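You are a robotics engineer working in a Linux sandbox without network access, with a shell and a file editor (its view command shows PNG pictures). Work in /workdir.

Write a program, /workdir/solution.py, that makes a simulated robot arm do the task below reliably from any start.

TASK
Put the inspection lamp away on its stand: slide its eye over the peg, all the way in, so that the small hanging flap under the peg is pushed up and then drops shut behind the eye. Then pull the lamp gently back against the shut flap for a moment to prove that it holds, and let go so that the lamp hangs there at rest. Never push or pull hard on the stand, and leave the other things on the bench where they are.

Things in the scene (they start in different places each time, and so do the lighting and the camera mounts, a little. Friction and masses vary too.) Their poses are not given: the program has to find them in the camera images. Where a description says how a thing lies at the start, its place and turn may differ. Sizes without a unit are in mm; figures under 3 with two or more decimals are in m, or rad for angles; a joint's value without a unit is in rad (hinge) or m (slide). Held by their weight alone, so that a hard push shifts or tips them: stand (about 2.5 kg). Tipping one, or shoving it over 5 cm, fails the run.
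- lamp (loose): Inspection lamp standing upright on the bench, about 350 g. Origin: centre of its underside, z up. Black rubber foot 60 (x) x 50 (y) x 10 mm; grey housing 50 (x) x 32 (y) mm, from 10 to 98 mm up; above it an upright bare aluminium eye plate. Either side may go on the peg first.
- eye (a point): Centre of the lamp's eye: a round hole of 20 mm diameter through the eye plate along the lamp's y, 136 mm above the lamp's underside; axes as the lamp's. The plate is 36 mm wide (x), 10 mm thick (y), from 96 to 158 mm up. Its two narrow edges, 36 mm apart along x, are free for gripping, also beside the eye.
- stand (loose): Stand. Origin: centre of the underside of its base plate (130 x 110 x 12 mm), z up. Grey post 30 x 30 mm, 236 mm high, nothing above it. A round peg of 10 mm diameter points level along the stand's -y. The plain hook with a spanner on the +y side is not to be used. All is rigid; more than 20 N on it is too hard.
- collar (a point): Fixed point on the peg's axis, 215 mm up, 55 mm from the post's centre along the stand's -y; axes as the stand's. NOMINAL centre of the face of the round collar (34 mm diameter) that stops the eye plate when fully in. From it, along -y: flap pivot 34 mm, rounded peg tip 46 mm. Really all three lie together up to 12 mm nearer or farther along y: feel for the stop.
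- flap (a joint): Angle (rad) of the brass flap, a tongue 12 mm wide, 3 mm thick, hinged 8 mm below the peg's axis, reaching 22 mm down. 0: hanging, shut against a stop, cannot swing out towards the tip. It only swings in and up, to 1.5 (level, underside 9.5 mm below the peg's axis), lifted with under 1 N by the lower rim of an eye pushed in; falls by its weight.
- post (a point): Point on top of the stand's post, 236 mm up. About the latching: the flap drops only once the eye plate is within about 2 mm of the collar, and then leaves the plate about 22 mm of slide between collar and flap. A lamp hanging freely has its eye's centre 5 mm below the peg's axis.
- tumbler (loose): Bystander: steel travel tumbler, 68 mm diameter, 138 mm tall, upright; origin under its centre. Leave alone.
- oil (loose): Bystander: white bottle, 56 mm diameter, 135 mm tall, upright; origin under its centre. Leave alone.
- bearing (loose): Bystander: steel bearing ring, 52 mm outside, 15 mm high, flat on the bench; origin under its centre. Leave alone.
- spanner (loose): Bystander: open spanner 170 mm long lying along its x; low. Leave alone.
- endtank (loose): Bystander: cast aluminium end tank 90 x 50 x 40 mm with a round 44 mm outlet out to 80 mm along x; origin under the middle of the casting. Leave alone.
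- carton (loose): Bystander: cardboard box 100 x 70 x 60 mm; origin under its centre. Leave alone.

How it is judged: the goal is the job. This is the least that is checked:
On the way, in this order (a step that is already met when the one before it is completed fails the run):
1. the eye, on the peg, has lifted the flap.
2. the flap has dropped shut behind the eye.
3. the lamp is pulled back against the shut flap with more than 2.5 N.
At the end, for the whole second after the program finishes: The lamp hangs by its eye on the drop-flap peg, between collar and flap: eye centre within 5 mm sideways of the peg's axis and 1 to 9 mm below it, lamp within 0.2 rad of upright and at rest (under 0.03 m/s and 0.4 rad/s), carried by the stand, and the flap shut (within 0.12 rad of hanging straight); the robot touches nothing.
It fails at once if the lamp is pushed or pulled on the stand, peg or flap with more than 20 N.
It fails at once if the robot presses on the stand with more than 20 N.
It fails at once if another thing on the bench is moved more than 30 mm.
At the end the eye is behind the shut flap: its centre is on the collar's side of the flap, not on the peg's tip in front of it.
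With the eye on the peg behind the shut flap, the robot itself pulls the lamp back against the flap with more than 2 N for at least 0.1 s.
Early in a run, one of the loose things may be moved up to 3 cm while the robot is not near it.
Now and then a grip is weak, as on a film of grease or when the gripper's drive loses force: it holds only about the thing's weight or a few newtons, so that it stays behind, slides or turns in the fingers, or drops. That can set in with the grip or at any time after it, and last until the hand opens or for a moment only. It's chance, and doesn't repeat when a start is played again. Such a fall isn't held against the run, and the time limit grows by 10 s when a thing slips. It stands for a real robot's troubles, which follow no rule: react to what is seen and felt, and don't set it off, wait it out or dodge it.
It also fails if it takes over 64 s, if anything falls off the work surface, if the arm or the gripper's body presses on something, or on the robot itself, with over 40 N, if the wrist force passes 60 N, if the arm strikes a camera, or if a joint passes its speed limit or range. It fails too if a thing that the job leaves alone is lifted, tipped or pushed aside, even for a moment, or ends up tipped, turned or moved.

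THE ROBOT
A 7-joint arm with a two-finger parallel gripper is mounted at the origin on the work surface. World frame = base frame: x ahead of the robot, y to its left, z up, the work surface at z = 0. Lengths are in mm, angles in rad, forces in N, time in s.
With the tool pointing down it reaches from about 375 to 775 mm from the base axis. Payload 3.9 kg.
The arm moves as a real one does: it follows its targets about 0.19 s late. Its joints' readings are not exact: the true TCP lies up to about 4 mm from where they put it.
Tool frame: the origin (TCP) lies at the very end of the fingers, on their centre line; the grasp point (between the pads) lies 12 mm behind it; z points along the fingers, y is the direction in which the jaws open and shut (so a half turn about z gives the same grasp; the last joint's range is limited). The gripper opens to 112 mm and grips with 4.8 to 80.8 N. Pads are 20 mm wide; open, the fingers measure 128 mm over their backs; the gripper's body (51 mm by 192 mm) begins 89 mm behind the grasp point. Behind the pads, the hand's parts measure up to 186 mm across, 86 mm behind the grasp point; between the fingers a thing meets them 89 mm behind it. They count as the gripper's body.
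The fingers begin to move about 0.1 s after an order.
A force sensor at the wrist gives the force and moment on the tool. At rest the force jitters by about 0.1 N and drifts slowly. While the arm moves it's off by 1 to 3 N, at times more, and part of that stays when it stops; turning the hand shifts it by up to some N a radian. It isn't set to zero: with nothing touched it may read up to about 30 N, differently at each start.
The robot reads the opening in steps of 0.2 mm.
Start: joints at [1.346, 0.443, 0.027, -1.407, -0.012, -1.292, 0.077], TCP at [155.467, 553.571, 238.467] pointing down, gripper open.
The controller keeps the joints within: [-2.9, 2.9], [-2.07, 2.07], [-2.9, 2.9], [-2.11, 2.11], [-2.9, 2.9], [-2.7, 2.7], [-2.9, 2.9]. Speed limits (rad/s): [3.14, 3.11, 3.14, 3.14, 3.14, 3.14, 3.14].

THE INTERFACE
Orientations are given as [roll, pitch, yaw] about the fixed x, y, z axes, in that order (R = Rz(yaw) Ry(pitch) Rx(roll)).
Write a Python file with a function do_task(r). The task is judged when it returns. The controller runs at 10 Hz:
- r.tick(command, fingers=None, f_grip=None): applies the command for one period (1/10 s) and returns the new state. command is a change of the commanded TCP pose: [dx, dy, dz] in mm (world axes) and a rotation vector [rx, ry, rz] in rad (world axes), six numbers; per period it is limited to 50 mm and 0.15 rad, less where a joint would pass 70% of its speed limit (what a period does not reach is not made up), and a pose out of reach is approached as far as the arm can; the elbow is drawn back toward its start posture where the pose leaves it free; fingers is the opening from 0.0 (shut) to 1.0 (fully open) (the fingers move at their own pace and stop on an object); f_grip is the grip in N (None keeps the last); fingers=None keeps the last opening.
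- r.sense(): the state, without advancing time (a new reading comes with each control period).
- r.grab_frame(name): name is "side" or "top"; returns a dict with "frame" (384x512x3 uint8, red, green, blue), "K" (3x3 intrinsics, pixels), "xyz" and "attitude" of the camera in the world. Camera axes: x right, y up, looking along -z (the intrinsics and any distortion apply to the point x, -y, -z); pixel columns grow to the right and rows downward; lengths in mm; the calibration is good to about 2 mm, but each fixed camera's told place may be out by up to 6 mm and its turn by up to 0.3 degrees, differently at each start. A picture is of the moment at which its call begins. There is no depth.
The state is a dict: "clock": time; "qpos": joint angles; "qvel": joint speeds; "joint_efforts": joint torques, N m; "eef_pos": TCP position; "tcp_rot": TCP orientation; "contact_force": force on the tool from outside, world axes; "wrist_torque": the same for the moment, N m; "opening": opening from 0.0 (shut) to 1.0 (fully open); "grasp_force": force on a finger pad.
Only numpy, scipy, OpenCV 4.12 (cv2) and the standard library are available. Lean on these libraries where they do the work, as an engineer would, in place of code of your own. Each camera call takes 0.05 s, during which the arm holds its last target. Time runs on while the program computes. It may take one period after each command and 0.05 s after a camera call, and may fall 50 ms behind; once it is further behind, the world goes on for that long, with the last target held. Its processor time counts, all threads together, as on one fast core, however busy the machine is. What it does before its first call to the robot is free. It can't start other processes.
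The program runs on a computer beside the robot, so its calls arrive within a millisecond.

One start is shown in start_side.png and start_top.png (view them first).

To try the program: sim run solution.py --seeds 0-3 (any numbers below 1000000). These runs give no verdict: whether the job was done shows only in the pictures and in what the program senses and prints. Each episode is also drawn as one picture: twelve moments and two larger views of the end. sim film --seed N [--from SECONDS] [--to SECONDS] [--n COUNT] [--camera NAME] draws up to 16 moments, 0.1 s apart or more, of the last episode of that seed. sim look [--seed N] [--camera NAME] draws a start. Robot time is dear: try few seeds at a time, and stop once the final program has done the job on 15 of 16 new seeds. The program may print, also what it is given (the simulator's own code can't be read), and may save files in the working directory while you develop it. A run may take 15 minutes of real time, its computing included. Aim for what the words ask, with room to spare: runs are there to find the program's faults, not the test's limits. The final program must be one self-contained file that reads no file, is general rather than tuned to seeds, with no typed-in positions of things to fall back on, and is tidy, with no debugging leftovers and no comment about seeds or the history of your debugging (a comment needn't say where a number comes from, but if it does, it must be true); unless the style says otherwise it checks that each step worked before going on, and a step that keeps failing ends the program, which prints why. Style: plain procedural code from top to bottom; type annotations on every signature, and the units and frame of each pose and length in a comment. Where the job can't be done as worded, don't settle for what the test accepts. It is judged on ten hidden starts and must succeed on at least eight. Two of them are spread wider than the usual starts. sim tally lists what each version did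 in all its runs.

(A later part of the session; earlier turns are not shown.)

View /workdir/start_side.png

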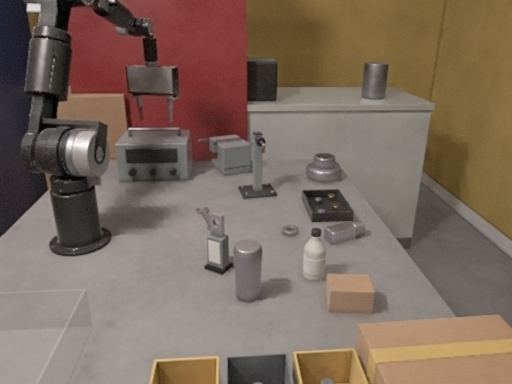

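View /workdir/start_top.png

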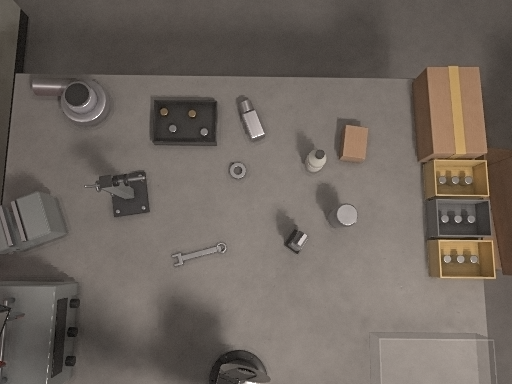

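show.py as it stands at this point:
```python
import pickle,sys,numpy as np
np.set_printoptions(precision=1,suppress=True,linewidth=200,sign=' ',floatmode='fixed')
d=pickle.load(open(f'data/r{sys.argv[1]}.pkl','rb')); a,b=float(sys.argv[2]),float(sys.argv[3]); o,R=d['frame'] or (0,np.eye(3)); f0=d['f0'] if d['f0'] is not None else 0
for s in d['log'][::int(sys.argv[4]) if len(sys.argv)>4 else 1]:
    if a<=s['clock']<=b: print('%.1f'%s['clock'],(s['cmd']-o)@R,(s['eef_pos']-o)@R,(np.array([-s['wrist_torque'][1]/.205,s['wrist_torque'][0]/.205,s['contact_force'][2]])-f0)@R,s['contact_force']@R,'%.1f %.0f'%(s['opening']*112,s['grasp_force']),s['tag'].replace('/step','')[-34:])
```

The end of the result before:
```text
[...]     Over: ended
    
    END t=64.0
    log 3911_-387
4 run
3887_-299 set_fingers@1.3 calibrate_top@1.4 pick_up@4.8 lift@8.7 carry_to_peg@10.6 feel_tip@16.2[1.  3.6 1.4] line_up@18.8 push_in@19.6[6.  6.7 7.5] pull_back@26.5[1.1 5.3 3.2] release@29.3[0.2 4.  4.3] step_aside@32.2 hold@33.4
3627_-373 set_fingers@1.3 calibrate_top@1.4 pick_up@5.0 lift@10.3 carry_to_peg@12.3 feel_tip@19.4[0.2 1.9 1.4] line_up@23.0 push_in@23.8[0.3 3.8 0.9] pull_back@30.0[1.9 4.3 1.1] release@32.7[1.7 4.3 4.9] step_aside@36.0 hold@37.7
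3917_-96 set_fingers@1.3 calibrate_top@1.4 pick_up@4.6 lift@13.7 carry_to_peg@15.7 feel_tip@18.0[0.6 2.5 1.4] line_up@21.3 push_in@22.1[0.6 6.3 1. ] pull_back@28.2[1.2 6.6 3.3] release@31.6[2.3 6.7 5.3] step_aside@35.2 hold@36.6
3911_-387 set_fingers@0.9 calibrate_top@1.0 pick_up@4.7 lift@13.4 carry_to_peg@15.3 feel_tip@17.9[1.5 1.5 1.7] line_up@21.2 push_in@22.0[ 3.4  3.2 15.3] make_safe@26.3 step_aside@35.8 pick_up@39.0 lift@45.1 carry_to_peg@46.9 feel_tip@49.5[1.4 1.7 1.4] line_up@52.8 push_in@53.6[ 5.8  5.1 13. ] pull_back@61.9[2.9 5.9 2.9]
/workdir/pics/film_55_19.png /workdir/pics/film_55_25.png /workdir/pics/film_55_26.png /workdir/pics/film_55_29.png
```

```bash
cd /workdir && python3 show.py 3911_-387 22.5 27; echo; python3 show.py 3911_-387 55 60.5; echo;  python3 show.py 3887_-299 21 26.6
```

View /workdir/pics/film_55_29.png

```text
22.6 [-1.5 -3.6 -2.2] [-2.3 -5.9 -2.6] [-0.0 -0.0 -0.1] [-6.4  4.1 -5.3] 35.5 60 put_away/push_in/glide
22.7 [-1.5 -2.7 -2.2] [-1.7 -4.3 -2.2] [-0.1 -0.1 -0.5] [-5.9  4.6 -5.7] 35.5 60 put_away/push_in/glide
22.8 [-1.5 -1.8 -2.2] [-1.3 -3.1 -1.9] [-0.1 -0.1 -0.3] [-6.2  4.8 -5.5] 35.5 60 put_away/push_in/glide
22.9 [-1.5 -0.9 -2.2] [-1.0 -2.0 -1.8] [-0.1 -0.1 -0.0] [-6.0  4.5 -5.2] 35.5 60 put_away/push_in/glide
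23.0 [-1.5 -0.0 -2.2] [-0.8 -0.9 -1.7] [-0.1 -0.1 -0.1] [-5.6  4.5 -5.3] 35.5 60 put_away/push_in/glide
23.1 [-1.5  0.9 -2.2] [-0.8  0.1 -1.7] [-0.0 -0.0  0.1] [-6.0  4.9 -5.1] 35.5 60 put_away/push_in/glide
23.2 [-1.5  1.8 -2.2] [-1.1  0.7 -1.6] [-0.1 -0.1 -0.4] [-6.0  4.2 -5.5] 35.5 60 put_away/push_in/glide
23.3 [-1.5  2.7 -2.2] [-1.2  1.5 -1.6] [-0.1 -0.1 -0.5] [-6.1  4.5 -5.6] 35.5 60 put_away/push_in/glide
23.4 [-1.5  3.6 -2.2] [-1.3  2.3 -1.6] [-0.1 -0.1  0.1] [-6.2  4.5 -5.1] 35.5 60 put_away/push_in/glide
23.5 [-1.5  4.5 -2.5] [-1.3  3.2 -1.6] [-0.1 -0.1 -0.3] [-6.2  4.3 -5.5] 35.5 60 put_away/push_in/glide
23.6 [-1.5  5.4 -2.8] [-1.3  4.1 -1.8] [-0.1 -0.1 -0.3] [-6.3  4.4 -5.5] 35.5 60 put_away/push_in/glide
23.7 [-1.5  6.3 -3.1] [-1.4  5.0 -2.0] [-0.1 -0.1 -0.3] [-6.2  4.9 -5.4] 35.5 60 put_away/push_in/glide
23.8 [-1.5  7.2 -3.4] [-1.4  5.8 -2.3] [-0.1 -0.1 -0.0] [-6.1  4.7 -5.2] 35.5 60 put_away/push_in/glide
23.9 [-1.5  8.1 -3.7] [-1.4  6.6 -2.5] [ 0.2 -0.3  0.2] [-5.8  4.3 -5.0] 35.5 60 put_away/push_in/glide
24.0 [-1.5  9.0 -3.7] [-1.4  7.3 -2.8] [ 0.6 -0.6  0.5] [-5.5  3.8 -4.7] 35.5 60 put_away/push_in/glide
24.1 [-0.7  9.9 -3.7] [-1.3  8.2 -2.9] [ 0.6 -0.7  0.3] [-5.5  3.6 -4.9] 35.5 60 put_away/push_in/glide
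24.2 [-0.1 10.8 -3.7] [-1.1  9.4 -3.1] [-0.0 -0.2  0.1] [-6.0  4.1 -5.1] 35.5 60 put_away/push_in/glide
24.3 [-0.1 11.7 -3.7] [-0.6 10.5 -3.2] [-0.4 -0.8 -0.6] [-6.2  4.0 -5.7] 35.5 60 put_away/push_in/glide
24.4 [-0.1 12.6 -3.7] [-0.4 11.0 -3.3] [-0.8 -1.4 -0.4] [-6.7  3.1 -5.6] 35.5 60 put_away/push_in/glide
24.5 [-0.9 13.5 -3.7] [-0.3 11.6 -3.4] [-0.9 -2.1 -0.7] [-6.8  2.8 -5.9] 35.5 60 put_away/push_in/glide
24.6 [-1.5 14.3 -3.7] [-0.4 12.4 -3.3] [-0.3 -2.9 -0.8] [-6.2  2.1 -6.0] 35.5 60 put_away/push_in/glide
24.7 [-0.4  9.4 -5.7] [-0.7 13.0 -3.2] [ 0.7 -3.2 -0.5] [-5.4  1.4 -5.7] 35.5 60 put_away/push_in/glide
24.8 [-0.4  9.4 -5.7] [-0.7 12.7 -3.2] [-0.2 -1.9 -1.2] [-6.0  2.6 -6.3] 35.5 60 put_away/push_in/glide/hold
24.9 [-0.4  9.4 -5.7] [-0.4 12.3 -3.4] [-0.9 -1.5  0.3] [-6.4  3.1 -4.9] 35.5 60 put_away/push_in/glide/hold
25.0 [-0.4  9.4 -5.7] [-0.1 11.8 -4.1] [-0.0 -0.6  1.3] [-5.9  4.0 -3.9] 35.5 60 put_away/push_in/glide/hold
25.1 [-0.4 10.3 -4.9] [ 0.1 11.6 -4.4] [ 0.1  0.6  3.9] [-5.7  4.9 -1.3] 35.5 60 put_away/push_in/glide
25.2 [-0.4 11.2 -4.1] [ 0.2 11.5 -4.4] [ 0.6  1.1  2.6] [-5.1  5.7 -2.5] 35.5 60 put_away/push_in/glide
25.3 [-0.4 12.1 -3.8] [ 0.3 11.4 -4.4] [ 0.5  0.8  1.9] [-5.4  5.5 -3.3] 35.5 60 put_away/push_in/glide
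25.4 [-0.4 13.0 -3.8] [ 0.3 11.3 -4.4] [ 1.1 -0.1  1.2] [-4.6  4.7 -3.9] 35.5 60 put_away/push_in/glide
25.5 [ 0.4 13.9 -3.7] [ 0.0 11.3 -4.3] [ 3.4 -1.0  0.2] [-1.9  3.6 -4.9] 35.5 60 put_away/push_in/glide
25.6 [ 1.2 14.8 -3.7] [-0.7 11.4 -3.6] [ 0.3 -2.3 -1.1] [-5.8  2.6 -6.3] 35.5 60 put_away/push_in/glide
25.7 [ 1.2 15.6 -3.7] [-0.4 12.4 -3.4] [-1.7 -3.2 -0.9] [-7.4  1.5 -6.1] 35.5 60 put_away/push_in/glide
25.8 [-0.4  9.4 -5.8] [ 0.3 13.7 -3.3] [ 2.4  0.9 -2.0] [-3.2  5.7 -7.2] 35.5 60 put_away/push_in/glide
25.9 [-0.4  9.4 -5.8] [ 0.6 14.0 -3.4] [ 0.4 -0.6 -1.0] [-5.7  4.2 -6.2] 35.5 60 put_away/push_in/glide/hold
26.0 [-0.4  9.4 -5.8] [ 0.7 12.8 -4.6] [ 0.7  0.3  1.3] [-5.6  4.5 -3.8] 35.5 60 put_away/push_in/glide/hold
26.1 [-0.4  9.4 -5.8] [ 0.8 12.5 -5.1] [-0.5  2.5 14.3] [-6.3  6.6  9.1] 35.5 60 put_away/push_in/glide/hold
26.2 [-0.4 10.3 -5.0] [ 0.8 12.4 -5.2] [-1.0  2.9 15.3] [-7.0  6.9 10.1] 35.5 60 put_away/push_in/glide
26.3 [-0.4  9.5 -5.0] [ 0.9 12.4 -5.2] [-1.1  3.0 15.2] [-7.4  7.1 10.0] 35.5 60 put_away/make_safe/move
26.4 [-0.2  7.3 -5.1] [ 0.9 12.2 -5.2] [-1.4  3.2 14.3] [-7.4  7.4  9.1] 35.5 60 put_away/make_safe/move
26.5 [ 0.1  3.8 -5.1] [ 0.9 11.8 -5.2] [ 0.9  4.2  8.7] [-5.0  8.7  3.5] 35.5 60 put_away/make_safe/move
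26.6 [ 0.3 -0.5 -5.2] [ 0.8 10.2 -5.4] [ 3.2  4.7  5.6] [-2.8  9.2  0.4] 35.5 60 put_away/make_safe/move
26.7 [ 0.6 -5.4 -5.3] [ 0.4  7.5 -5.4] [ 4.1  4.7  5.2] [-1.4  9.3 -0.0] 35.5 60 put_away/make_safe/move
26.8 [  0.8 -10.8  -5.4] [ 0.1  3.8 -5.4] [ 3.3  4.4  5.4] [-3.1  8.8  0.2] 35.5 60 put_away/make_safe/move
26.9 [  0.9 -16.2  -5.4] [-0.2 -1.3 -5.6] [ 2.5  2.9  3.5] [-3.1  8.4 -1.6] 35.5 60 put_away/make_safe/move
27.0 [  1.0 -21.5  -5.5] [-1.4 -9.0 -6.7] [-0.2 -0.1 -0.5] [-6.5  4.7 -5.7] 35.5 60 put_away/make_safe/move

55.1 [ 0.0  4.4 -2.9] [ 0.2  3.1 -2.0] [-0.1 -0.1  0.2] [-6.2  4.5 -5.0] 35.5 60 put_away/push_in/glide
55.2 [-0.0  5.3 -3.2] [ 0.1  4.0 -2.1] [-0.1 -0.1  0.1] [-6.2  4.5 -5.1] 35.5 60 put_away/push_in/glide
55.3 [-0.0  6.2 -3.5] [ 0.1  4.9 -2.3] [-0.1 -0.1 -0.1] [-6.2  4.8 -5.3] 35.5 60 put_away/push_in/glide
55.4 [-0.0  7.1 -3.8] [ 0.0  5.7 -2.6] [-0.1 -0.2 -0.1] [-5.8  4.5 -5.3] 35.5 60 put_away/push_in/glide
55.5 [-0.0  8.0 -4.1] [ 0.0  6.6 -2.9] [-0.1 -0.1  0.1] [-5.6  4.6 -5.1] 35.5 60 put_away/push_in/glide
55.6 [-0.0  8.9 -4.1] [-0.1  7.4 -3.2] [-0.1 -0.1  0.0] [-6.1  4.3 -5.2] 35.5 60 put_away/push_in/glide
55.7 [ 0.0  9.8 -4.1] [-0.1  8.3 -3.4] [-0.1 -0.1  0.0] [-5.8  4.5 -5.2] 35.5 60 put_away/push_in/glide
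55.8 [ 0.0 10.7 -4.1] [ 0.0  9.3 -3.4] [-0.1 -0.1 -0.3] [-6.0  4.6 -5.4] 35.5 60 put_away/push_in/glide
55.9 [ 0.0 11.6 -4.1] [ 0.1 10.3 -3.5] [-0.3 -0.9 -0.3] [-6.3  3.8 -5.5] 35.5 60 put_away/push_in/glide
56.0 [ 0.0 12.5 -4.1] [ 0.2 10.9 -3.6] [-0.2 -1.2 -0.5] [-6.0  3.7 -5.7] 35.5 60 put_away/push_in/glide
56.1 [ 0.0 13.4 -4.1] [ 0.1 11.6 -3.6] [-0.1 -2.0 -1.0] [-6.1  3.0 -6.2] 35.5 60 put_away/push_in/glide
56.2 [ 0.0 14.3 -4.1] [ 0.1 12.3 -3.6] [-0.2 -2.6 -0.8] [-6.0  2.6 -6.0] 35.5 60 put_away/push_in/glide
56.3 [ 0.1  9.3 -6.0] [ 0.3 13.2 -3.5] [ 1.5 -1.4 -0.5] [-4.2  3.9 -5.7] 35.5 60 put_away/push_in/glide
56.4 [ 0.1  9.3 -6.0] [ 0.3 12.9 -3.6] [ 1.1 -0.7 -1.6] [-4.8  4.3 -6.8] 35.5 60 put_away/push_in/glide/hold
56.5 [ 0.1  9.3 -6.0] [ 0.7 12.3 -3.8] [ 0.5 -0.6  0.0] [-5.3  4.1 -5.2] 35.5 60 put_away/push_in/glide/hold
56.6 [ 0.1  9.3 -6.0] [ 0.5 11.4 -4.8] [ 0.3  0.1  0.6] [-5.6  4.6 -4.6] 35.5 60 put_away/push_in/glide/hold
56.7 [ 0.1 10.2 -6.0] [ 0.6 11.4 -5.1] [-0.1  1.4  5.5] [-6.2  5.9  0.3] 35.5 60 put_away/push_in/glide
56.8 [ 0.1 11.1 -5.2] [ 0.8 11.3 -5.1] [ 0.1  1.9  4.7] [-6.0  6.5 -0.4] 35.5 60 put_away/push_in/glide
56.9 [ 0.1 12.0 -4.5] [ 0.8 11.1 -5.1] [ 1.2  1.4  3.1] [-4.7  5.9 -2.1] 35.5 60 put_away/push_in/glide
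57.0 [ 0.2 12.9 -4.2] [ 0.7 11.2 -5.1] [ 3.3  0.2  2.7] [-2.5  4.9 -2.5] 35.5 60 put_away/push_in/glide
57.1 [ 0.9 13.8 -3.9] [ 0.6 11.3 -5.1] [ 5.2 -1.3  2.2] [-0.8  3.3 -3.0] 35.5 60 put_away/push_in/glide
57.2 [ 1.4 14.7 -3.8] [ 0.1 11.6 -4.4] [ 1.8 -1.6 -2.6] [-3.9  3.6 -7.7] 35.5 60 put_away/push_in/glide
57.3 [ 2.0 15.6 -4.3] [-0.1 12.2 -3.4] [-1.3 -3.0 -0.8] [-6.8  1.9 -6.0] 35.5 60 put_away/push_in/glide
57.4 [-0.1  9.2 -5.8] [ 0.6 13.5 -3.3] [ 1.4  0.1 -0.9] [-4.3  5.0 -6.1] 35.5 60 put_away/push_in/glide
57.5 [-0.1  9.2 -5.8] [ 0.8 13.7 -3.4] [-0.1 -0.9 -0.6] [-6.1  3.8 -5.8] 35.5 60 put_away/push_in/glide/hold
57.6 [-0.1  9.2 -5.8] [ 1.0 12.8 -4.6] [ 0.6 -0.2  0.1] [-5.5  4.0 -5.1] 35.5 60 put_away/push_in/glide/hold
57.7 [-0.1  9.2 -5.8] [ 0.8 12.3 -5.4] [-0.4  2.6 11.0] [-6.4  6.8  5.8] 35.5 60 put_away/push_in/glide/hold
57.8 [-0.1 10.1 -5.0] [ 0.9 12.1 -5.5] [-0.9  3.0 13.0] [-7.1  6.9  7.9] 35.5 60 put_away/push_in/glide
57.9 [-0.1 11.0 -4.9] [ 0.9 12.1 -5.5] [-0.6  3.2 12.1] [-6.8  7.2  6.9] 35.5 60 put_away/push_in/glide
58.0 [-0.1 11.9 -4.9] [ 0.8 12.2 -5.4] [  1.8   2.9  11.8] [-4.1  7.0  6.6] 35.5 60 put_away/push_in/glide
58.1 [-0.1 12.8 -4.7] [ 0.7 12.3 -5.4] [  4.1   2.4  11.3] [-1.6  6.5  6.1] 35.5 60 put_away/push_in/glide
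58.2 [-0.0 13.7 -4.5] [ 0.7 12.4 -5.4] [  5.8   1.4  10.6] [ 0.3  5.4  5.4] 35.5 60 put_away/push_in/glide
58.3 [ 0.1 14.6 -4.3] [ 0.7 12.5 -5.3] [ 5.1 -1.7  5.8] [-0.5  2.5  0.6] 35.5 60 put_away/push_in/glide
58.4 [ 0.4 15.5 -3.9] [ 0.7 12.7 -5.1] [ 3.6 -3.8  2.3] [-2.3  0.4 -2.9] 35.5 60 put_away/push_in/glide
58.5 [ 1.2 15.9 -3.7] [ 0.5 13.4 -4.6] [ 1.4 -1.1 -2.7] [-4.4  3.3 -7.9] 35.5 60 put_away/push_in/glide
58.6 [ 1.6 16.8 -4.4] [ 0.6 14.4 -3.4] [ 0.6 -1.2 -2.1] [-5.5  3.6 -7.3] 35.5 60 put_away/push_in/glide
58.7 [ 1.6 18.2 -5.2] [ 1.3 15.5 -3.0] [ 0.2 -1.0 -0.8] [-6.0  3.5 -6.0] 35.5 60 put_away/push_in/glide
58.8 [ 1.6 19.6 -5.2] [ 1.8 16.7 -3.5] [ 0.2 -0.8 -1.2] [-5.6  4.2 -6.3] 35.5 60 put_away/push_in/glide
58.9 [ 1.6 21.0 -5.2] [ 2.1 17.9 -4.1] [ 0.1 -0.7 -1.2] [-5.4  3.5 -6.3] 35.5 60 put_away/push_in/glide
59.0 [ 1.6 22.4 -5.2] [ 2.4 19.2 -4.3] [ 0.3 -0.5 -0.5] [-5.2  4.0 -5.7] 35.5 60 put_away/push_in/glide
59.1 [ 1.6 23.8 -5.2] [ 2.1 20.7 -4.4] [ 0.3 -0.7 -0.6] [-5.4  3.5 -5.7] 35.5 60 put_away/push_in/glide
59.2 [ 1.6 25.2 -5.2] [ 1.8 22.7 -4.5] [ 0.2 -0.5 -0.4] [-6.0  4.0 -5.6] 35.5 60 put_away/push_in/glide
59.3 [ 1.6 26.6 -5.2] [ 1.6 24.3 -4.5] [ 0.2 -0.5 -0.9] [-6.0  4.3 -6.1] 35.5 60 put_away/push_in/glide
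59.4 [ 1.6 28.0 -5.2] [ 1.5 25.9 -4.5] [ 0.2 -0.5 -0.3] [-5.5  4.1 -5.4] 35.5 60 put_away/push_in/glide
59.5 [ 1.6 29.4 -5.2] [ 1.4 27.3 -4.6] [ 0.2 -0.5 -0.4] [-5.4  4.3 -5.5] 35.5 60 put_away/push_in/glide
59.6 [ 1.6 30.8 -5.2] [ 1.4 28.8 -4.6] [ 0.3 -0.4 -0.1] [-5.8  4.1 -5.3] 35.5 60 put_away/push_in/glide
59.7 [ 1.6 32.2 -5.2] [ 1.3 30.3 -4.6] [ 0.1 -0.4 -0.1] [-6.0  4.6 -5.3] 35.5 60 put_away/push_in/glide
59.8 [ 1.6 33.6 -5.2] [ 1.3 31.7 -4.6] [-0.0 -0.2 -0.1] [-6.3  4.6 -5.3] 35.5 60 put_away/push_in/glide
59.9 [ 1.6 35.0 -5.2] [ 1.5 32.9 -4.5] [ 0.1 -0.3  0.1] [-5.7  4.0 -5.1] 35.5 60 put_away/push_in/glide
60.0 [ 1.6 36.4 -5.2] [ 1.6 34.2 -4.5] [ 0.0 -0.2 -0.3] [-5.8  4.4 -5.5] 35.5 60 put_away/push_in/glide
60.1 [ 1.6 37.8 -5.2] [ 1.6 35.6 -4.5] [ 0.0 -0.3  0.0] [-5.8  4.7 -5.1] 35.5 60 put_away/push_in/glide
60.2 [ 1.6 39.2 -5.2] [ 1.6 37.0 -4.5] [ 0.0 -0.2 -0.2] [-5.5  4.5 -5.4] 35.5 60 put_away/push_in/glide
60.3 [ 1.6 40.6 -5.2] [ 1.6 38.3 -4.5] [ 0.0 -0.2 -0.2] [-6.2  4.7 -5.4] 35.5 60 put_away/push_in/glide
60.4 [ 1.6 41.7 -5.2] [ 1.7 39.7 -4.5] [ 0.0 -0.2  0.3] [-6.1  4.3 -4.9] 35.5 60 put_away/push_in/glide
60.5 [ 1.6 42.6 -5.2] [ 1.7 41.0 -4.5] [-0.0 -0.2 -0.2] [-5.8  4.3 -5.4] 35.5 60 put_away/push_in/glide

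21.0 [-0.0  3.5 -2.6] [ 0.5  2.5 -2.0] [ 0.0 -0.1  0.2] [-0.4 -7.8  3.5] 35.5 60 put_away/push_in/glide
21.1 [-0.0  4.4 -2.9] [ 0.6  3.5 -2.0] [ 0.0 -0.0  0.4] [-0.3 -7.7  3.7] 35.5 60 put_away/push_in/glide
21.2 [-0.0  5.3 -3.2] [ 0.6  4.3 -2.1] [ 0.0  0.0  0.1] [-0.7 -7.5  3.4] 35.5 60 put_away/push_in/glide
21.3 [-0.0  6.2 -3.5] [ 0.5  5.1 -2.3] [ 0.0  0.0  0.2] [-0.2 -7.7  3.4] 35.5 60 put_away/push_in/glide
21.4 [-0.0  7.1 -3.8] [ 0.3  6.0 -2.6] [-0.0  0.0  0.2] [-0.3 -7.9  3.5] 35.5 60 put_away/push_in/glide
21.5 [-0.0  8.0 -4.1] [ 0.1  6.8 -2.9] [ 0.0  0.0  0.2] [-0.7 -7.6  3.5] 35.5 60 put_away/push_in/glide
21.6 [-0.0  8.9 -4.1] [-0.1  7.6 -3.2] [ 0.0 -0.0  0.0] [-0.5 -7.8  3.3] 35.5 60 put_away/push_in/glide
21.7 [-0.0  9.8 -4.1] [-0.1  8.4 -3.4] [ 0.1  0.0  0.1] [-0.3 -7.9  3.3] 35.5 60 put_away/push_in/glide
21.8 [-0.0 10.7 -4.1] [-0.1  9.3 -3.4] [ 0.1 -0.0 -0.2] [-0.4 -7.9  3.0] 35.5 60 put_away/push_in/glide
21.9 [-0.0 11.6 -4.1] [ 0.0 10.2 -3.4] [ 0.0 -0.0  0.0] [ 0.1 -7.9  3.3] 35.5 60 put_away/push_in/glide
22.0 [-0.0 12.5 -4.1] [ 0.1 11.0 -3.5] [-0.0 -1.0 -0.1] [-0.1 -8.8  3.2] 35.5 60 put_away/push_in/glide
22.1 [-0.0 13.4 -4.1] [ 0.1 11.6 -3.6] [-0.1 -1.8 -1.1] [-0.3 -9.5  2.2] 35.5 60 put_away/push_in/glide
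22.2 [-0.0 14.3 -4.1] [ 0.0 12.4 -3.6] [ 0.2 -2.4 -1.3] [ 0.0 -9.9  2.0] 35.5 60 put_away/push_in/glide
22.3 [-0.0 15.1 -4.9] [-0.0 13.2 -3.6] [ 0.1 -3.2 -0.5] [ -0.3 -10.7   2.8] 35.5 60 put_away/push_in/glide
22.4 [-0.0 10.2 -6.0] [-0.1 13.7 -3.8] [ 0.7 -3.9  1.2] [  0.4 -11.6   4.5] 35.5 60 put_away/push_in/glide
22.5 [-0.0 10.2 -6.0] [-0.7 14.1 -4.0] [-2.4  0.4 -2.2] [-2.9 -7.2  1.1] 35.5 60 put_away/push_in/glide/hold
22.6 [-0.0 10.2 -6.0] [-0.5 13.5 -4.0] [-3.4  0.2 -2.5] [-3.8 -7.6  0.8] 35.5 60 put_away/push_in/glide/hold
22.7 [-0.0 10.2 -6.0] [-0.3 12.9 -4.3] [-5.7  2.2  5.9] [-6.0 -5.6  9.2] 35.5 60 put_away/push_in/glide/hold
22.8 [-0.6 11.1 -5.5] [-0.1 12.7 -4.4] [-6.0  2.8  7.5] [-6.1 -4.6 10.7] 35.5 60 put_away/push_in/glide
22.9 [-1.1 12.0 -4.9] [-0.1 12.6 -4.4] [-5.7  3.0  7.0] [-6.1 -4.5 10.3] 35.5 60 put_away/push_in/glide
23.0 [-1.4 12.9 -4.6] [-0.2 12.9 -4.4] [-3.1  1.0  7.2] [-3.1 -6.4 10.5] 35.5 60 put_away/push_in/glide
23.1 [-1.5 13.8 -4.2] [-0.4 13.0 -4.4] [-1.7 -1.7  4.6] [-1.8 -9.3  7.9] 35.5 60 put_away/push_in/glide
23.2 [-1.6 14.7 -4.1] [-0.7 13.4 -4.4] [-1.2 -2.3  0.8] [-1.5 -9.7  4.1] 35.5 60 put_away/push_in/glide
23.3 [-1.9 15.5 -4.1] [-1.1 14.2 -4.4] [-0.5 -1.1 -0.1] [-1.2 -8.3  3.2] 35.5 60 put_away/push_in/glide
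23.4 [-2.3 16.9 -4.1] [-1.6 15.0 -4.4] [-0.3 -0.7 -0.2] [-0.8 -8.1  3.1] 35.5 60 put_away/push_in/glide
23.5 [-2.3 18.3 -4.1] [-2.1 15.9 -4.4] [-0.1 -0.7 -0.3] [-0.5 -8.3  3.0] 35.5 60 put_away/push_in/glide
23.6 [-2.3 19.7 -4.1] [-2.6 16.8 -4.4] [-0.0 -0.6 -0.4] [-0.4 -8.0  2.9] 35.5 60 put_away/push_in/glide
23.7 [-2.3 21.1 -4.1] [-3.1 17.6 -4.4] [-0.2 -0.8 -0.4] [-0.8 -8.3  2.9] 35.5 60 put_away/push_in/glide
23.8 [-2.3 22.5 -4.1] [-2.7 19.1 -3.6] [-0.7 -0.6 -0.1] [-1.3 -8.5  3.2] 35.5 60 put_away/push_in/glide
23.9 [-3.1 23.9 -4.1] [-2.2 20.4 -2.6] [-0.6 -0.8  0.0] [-0.9 -8.7  3.3] 35.5 60 put_away/push_in/glide
24.0 [-3.4 25.3 -4.1] [-2.3 22.6 -2.6] [-0.1 -0.3 -0.2] [-0.6 -7.6  3.1] 35.5 60 put_away/push_in/glide
24.1 [-3.4 26.7 -4.1] [-2.8 24.4 -2.9] [-0.1 -0.3 -0.3] [-0.5 -7.7  2.9] 35.5 60 put_away/push_in/glide
24.2 [-3.4 28.1 -4.1] [-3.1 25.9 -3.2] [-0.1 -0.3 -0.4] [-0.7 -8.1  2.9] 35.5 60 put_away/push_in/glide
24.3 [-3.4 29.5 -4.1] [-3.3 27.3 -3.4] [-0.0 -0.3 -0.3] [-0.2 -7.7  3.0] 35.5 60 put_away/push_in/glide
24.4 [-3.4 30.9 -4.1] [-3.3 28.7 -3.4] [ 0.0 -0.2 -0.4] [-0.4 -7.9  2.9] 35.5 60 put_away/push_in/glide
24.5 [-3.4 32.3 -4.1] [-3.2 30.0 -3.4] [-0.1 -0.2 -0.5] [-0.6 -7.8  2.8] 35.5 60 put_away/push_in/glide
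24.6 [-3.4 33.7 -4.1] [-3.2 31.4 -3.5] [-0.0 -0.2 -0.3] [-0.6 -7.6  3.0] 35.5 60 put_away/push_in/glide
24.7 [-3.4 35.1 -4.1] [-3.2 32.8 -3.5] [-0.1 -0.2 -0.5] [ 0.1 -8.1  2.8] 35.5 60 put_away/push_in/glide
24.8 [-3.4 36.5 -4.1] [-3.2 34.2 -3.5] [-0.1 -0.2 -0.2] [-0.5 -7.7  3.1] 35.5 60 put_away/push_in/glide
24.9 [-3.4 37.9 -4.1] [-3.2 35.6 -3.5] [-0.1 -0.2  0.2] [-0.5 -7.5  3.5] 35.5 60 put_away/push_in/glide
25.0 [-3.4 39.3 -4.1] [-3.2 37.0 -3.4] [-0.0 -0.2  0.4] [-0.9 -7.4  3.7] 35.5 60 put_away/push_in/glide
25.1 [-3.4 40.7 -4.1] [-3.2 38.4 -3.5] [-0.1 -0.2  0.2] [-0.8 -7.7  3.5] 35.5 60 put_away/push_in/glide
25.2 [-3.4 41.9 -4.1] [-3.2 39.8 -3.4] [-0.1 -0.2 -0.2] [-0.3 -7.6  3.1] 35.5 60 put_away/push_in/glide
25.3 [-3.4 42.7 -4.1] [-3.2 41.0 -3.4] [-0.1 -0.1 -0.1] [-0.6 -7.5  3.2] 35.5 60 put_away/push_in/glide
25.4 [-3.4 43.3 -4.1] [-3.2 42.1 -3.4] [-0.1 -0.1 -0.2] [-0.8 -7.7  3.1] 35.5 60 put_away/push_in/glide
25.5 [-3.4 43.7 -4.1] [-3.2 42.9 -3.5] [-0.1 -0.1 -0.0] [-1.0 -7.7  3.3] 35.5 60 put_away/push_in/glide
25.6 [-3.4 44.0 -4.1] [-3.2 43.6 -3.4] [ 0.1  0.0  0.2] [-0.7 -7.4  3.5] 35.5 60 put_away/push_in/glide
25.7 [-3.4 44.4 -4.1] [-3.1 44.1 -3.4] [ 0.0  0.0  0.1] [-0.7 -7.6  3.4] 35.5 60 put_away/push_in/glide
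25.8 [-3.4 44.7 -4.1] [-3.2 44.6 -3.4] [ 0.0 -0.0  0.1] [-0.5 -8.0  3.4] 35.5 60 put_away/push_in/glide
25.9 [-3.4 45.1 -4.1] [-3.3 45.0 -3.4] [ 0.6 -1.0  0.4] [-0.2 -8.7  3.6] 35.5 60 put_away/push_in/glide
26.0 [-2.6 45.4 -4.1] [-3.4 45.0 -3.4] [ 1.6 -3.4  1.0] [  0.9 -11.2   4.2] 35.5 60 put_away/push_in/glide
26.1 [-2.6 44.8 -4.1] [-3.4 45.1 -3.5] [ 0.6 -4.8  2.5] [ -0.3 -12.5   5.7] 35.5 60 put_away/push_in/glide
26.2 [-2.6 44.8 -4.1] [-3.4 45.1 -3.5] [-0.1 -5.4  3.5] [ -0.9 -13.2   6.8] 35.5 60 put_away/push_in/hold
26.3 [-2.6 44.8 -4.1] [-3.4 45.1 -3.5] [ 0.2 -5.9  3.7] [ -0.6 -13.8   7.0] 35.5 60 put_away/push_in/hold
26.4 [-2.6 44.8 -4.1] [-3.4 45.2 -3.5] [ 0.7 -6.7  3.8] [ -0.2 -14.7   7.1] 35.5 60 put_away/push_in/hold
26.5 [-2.6 43.0 -3.3] [-3.4 45.1 -3.5] [-0.3 -5.3  3.2] [ -0.9 -13.3   6.5] 35.5 60 put_away/pull_back
```

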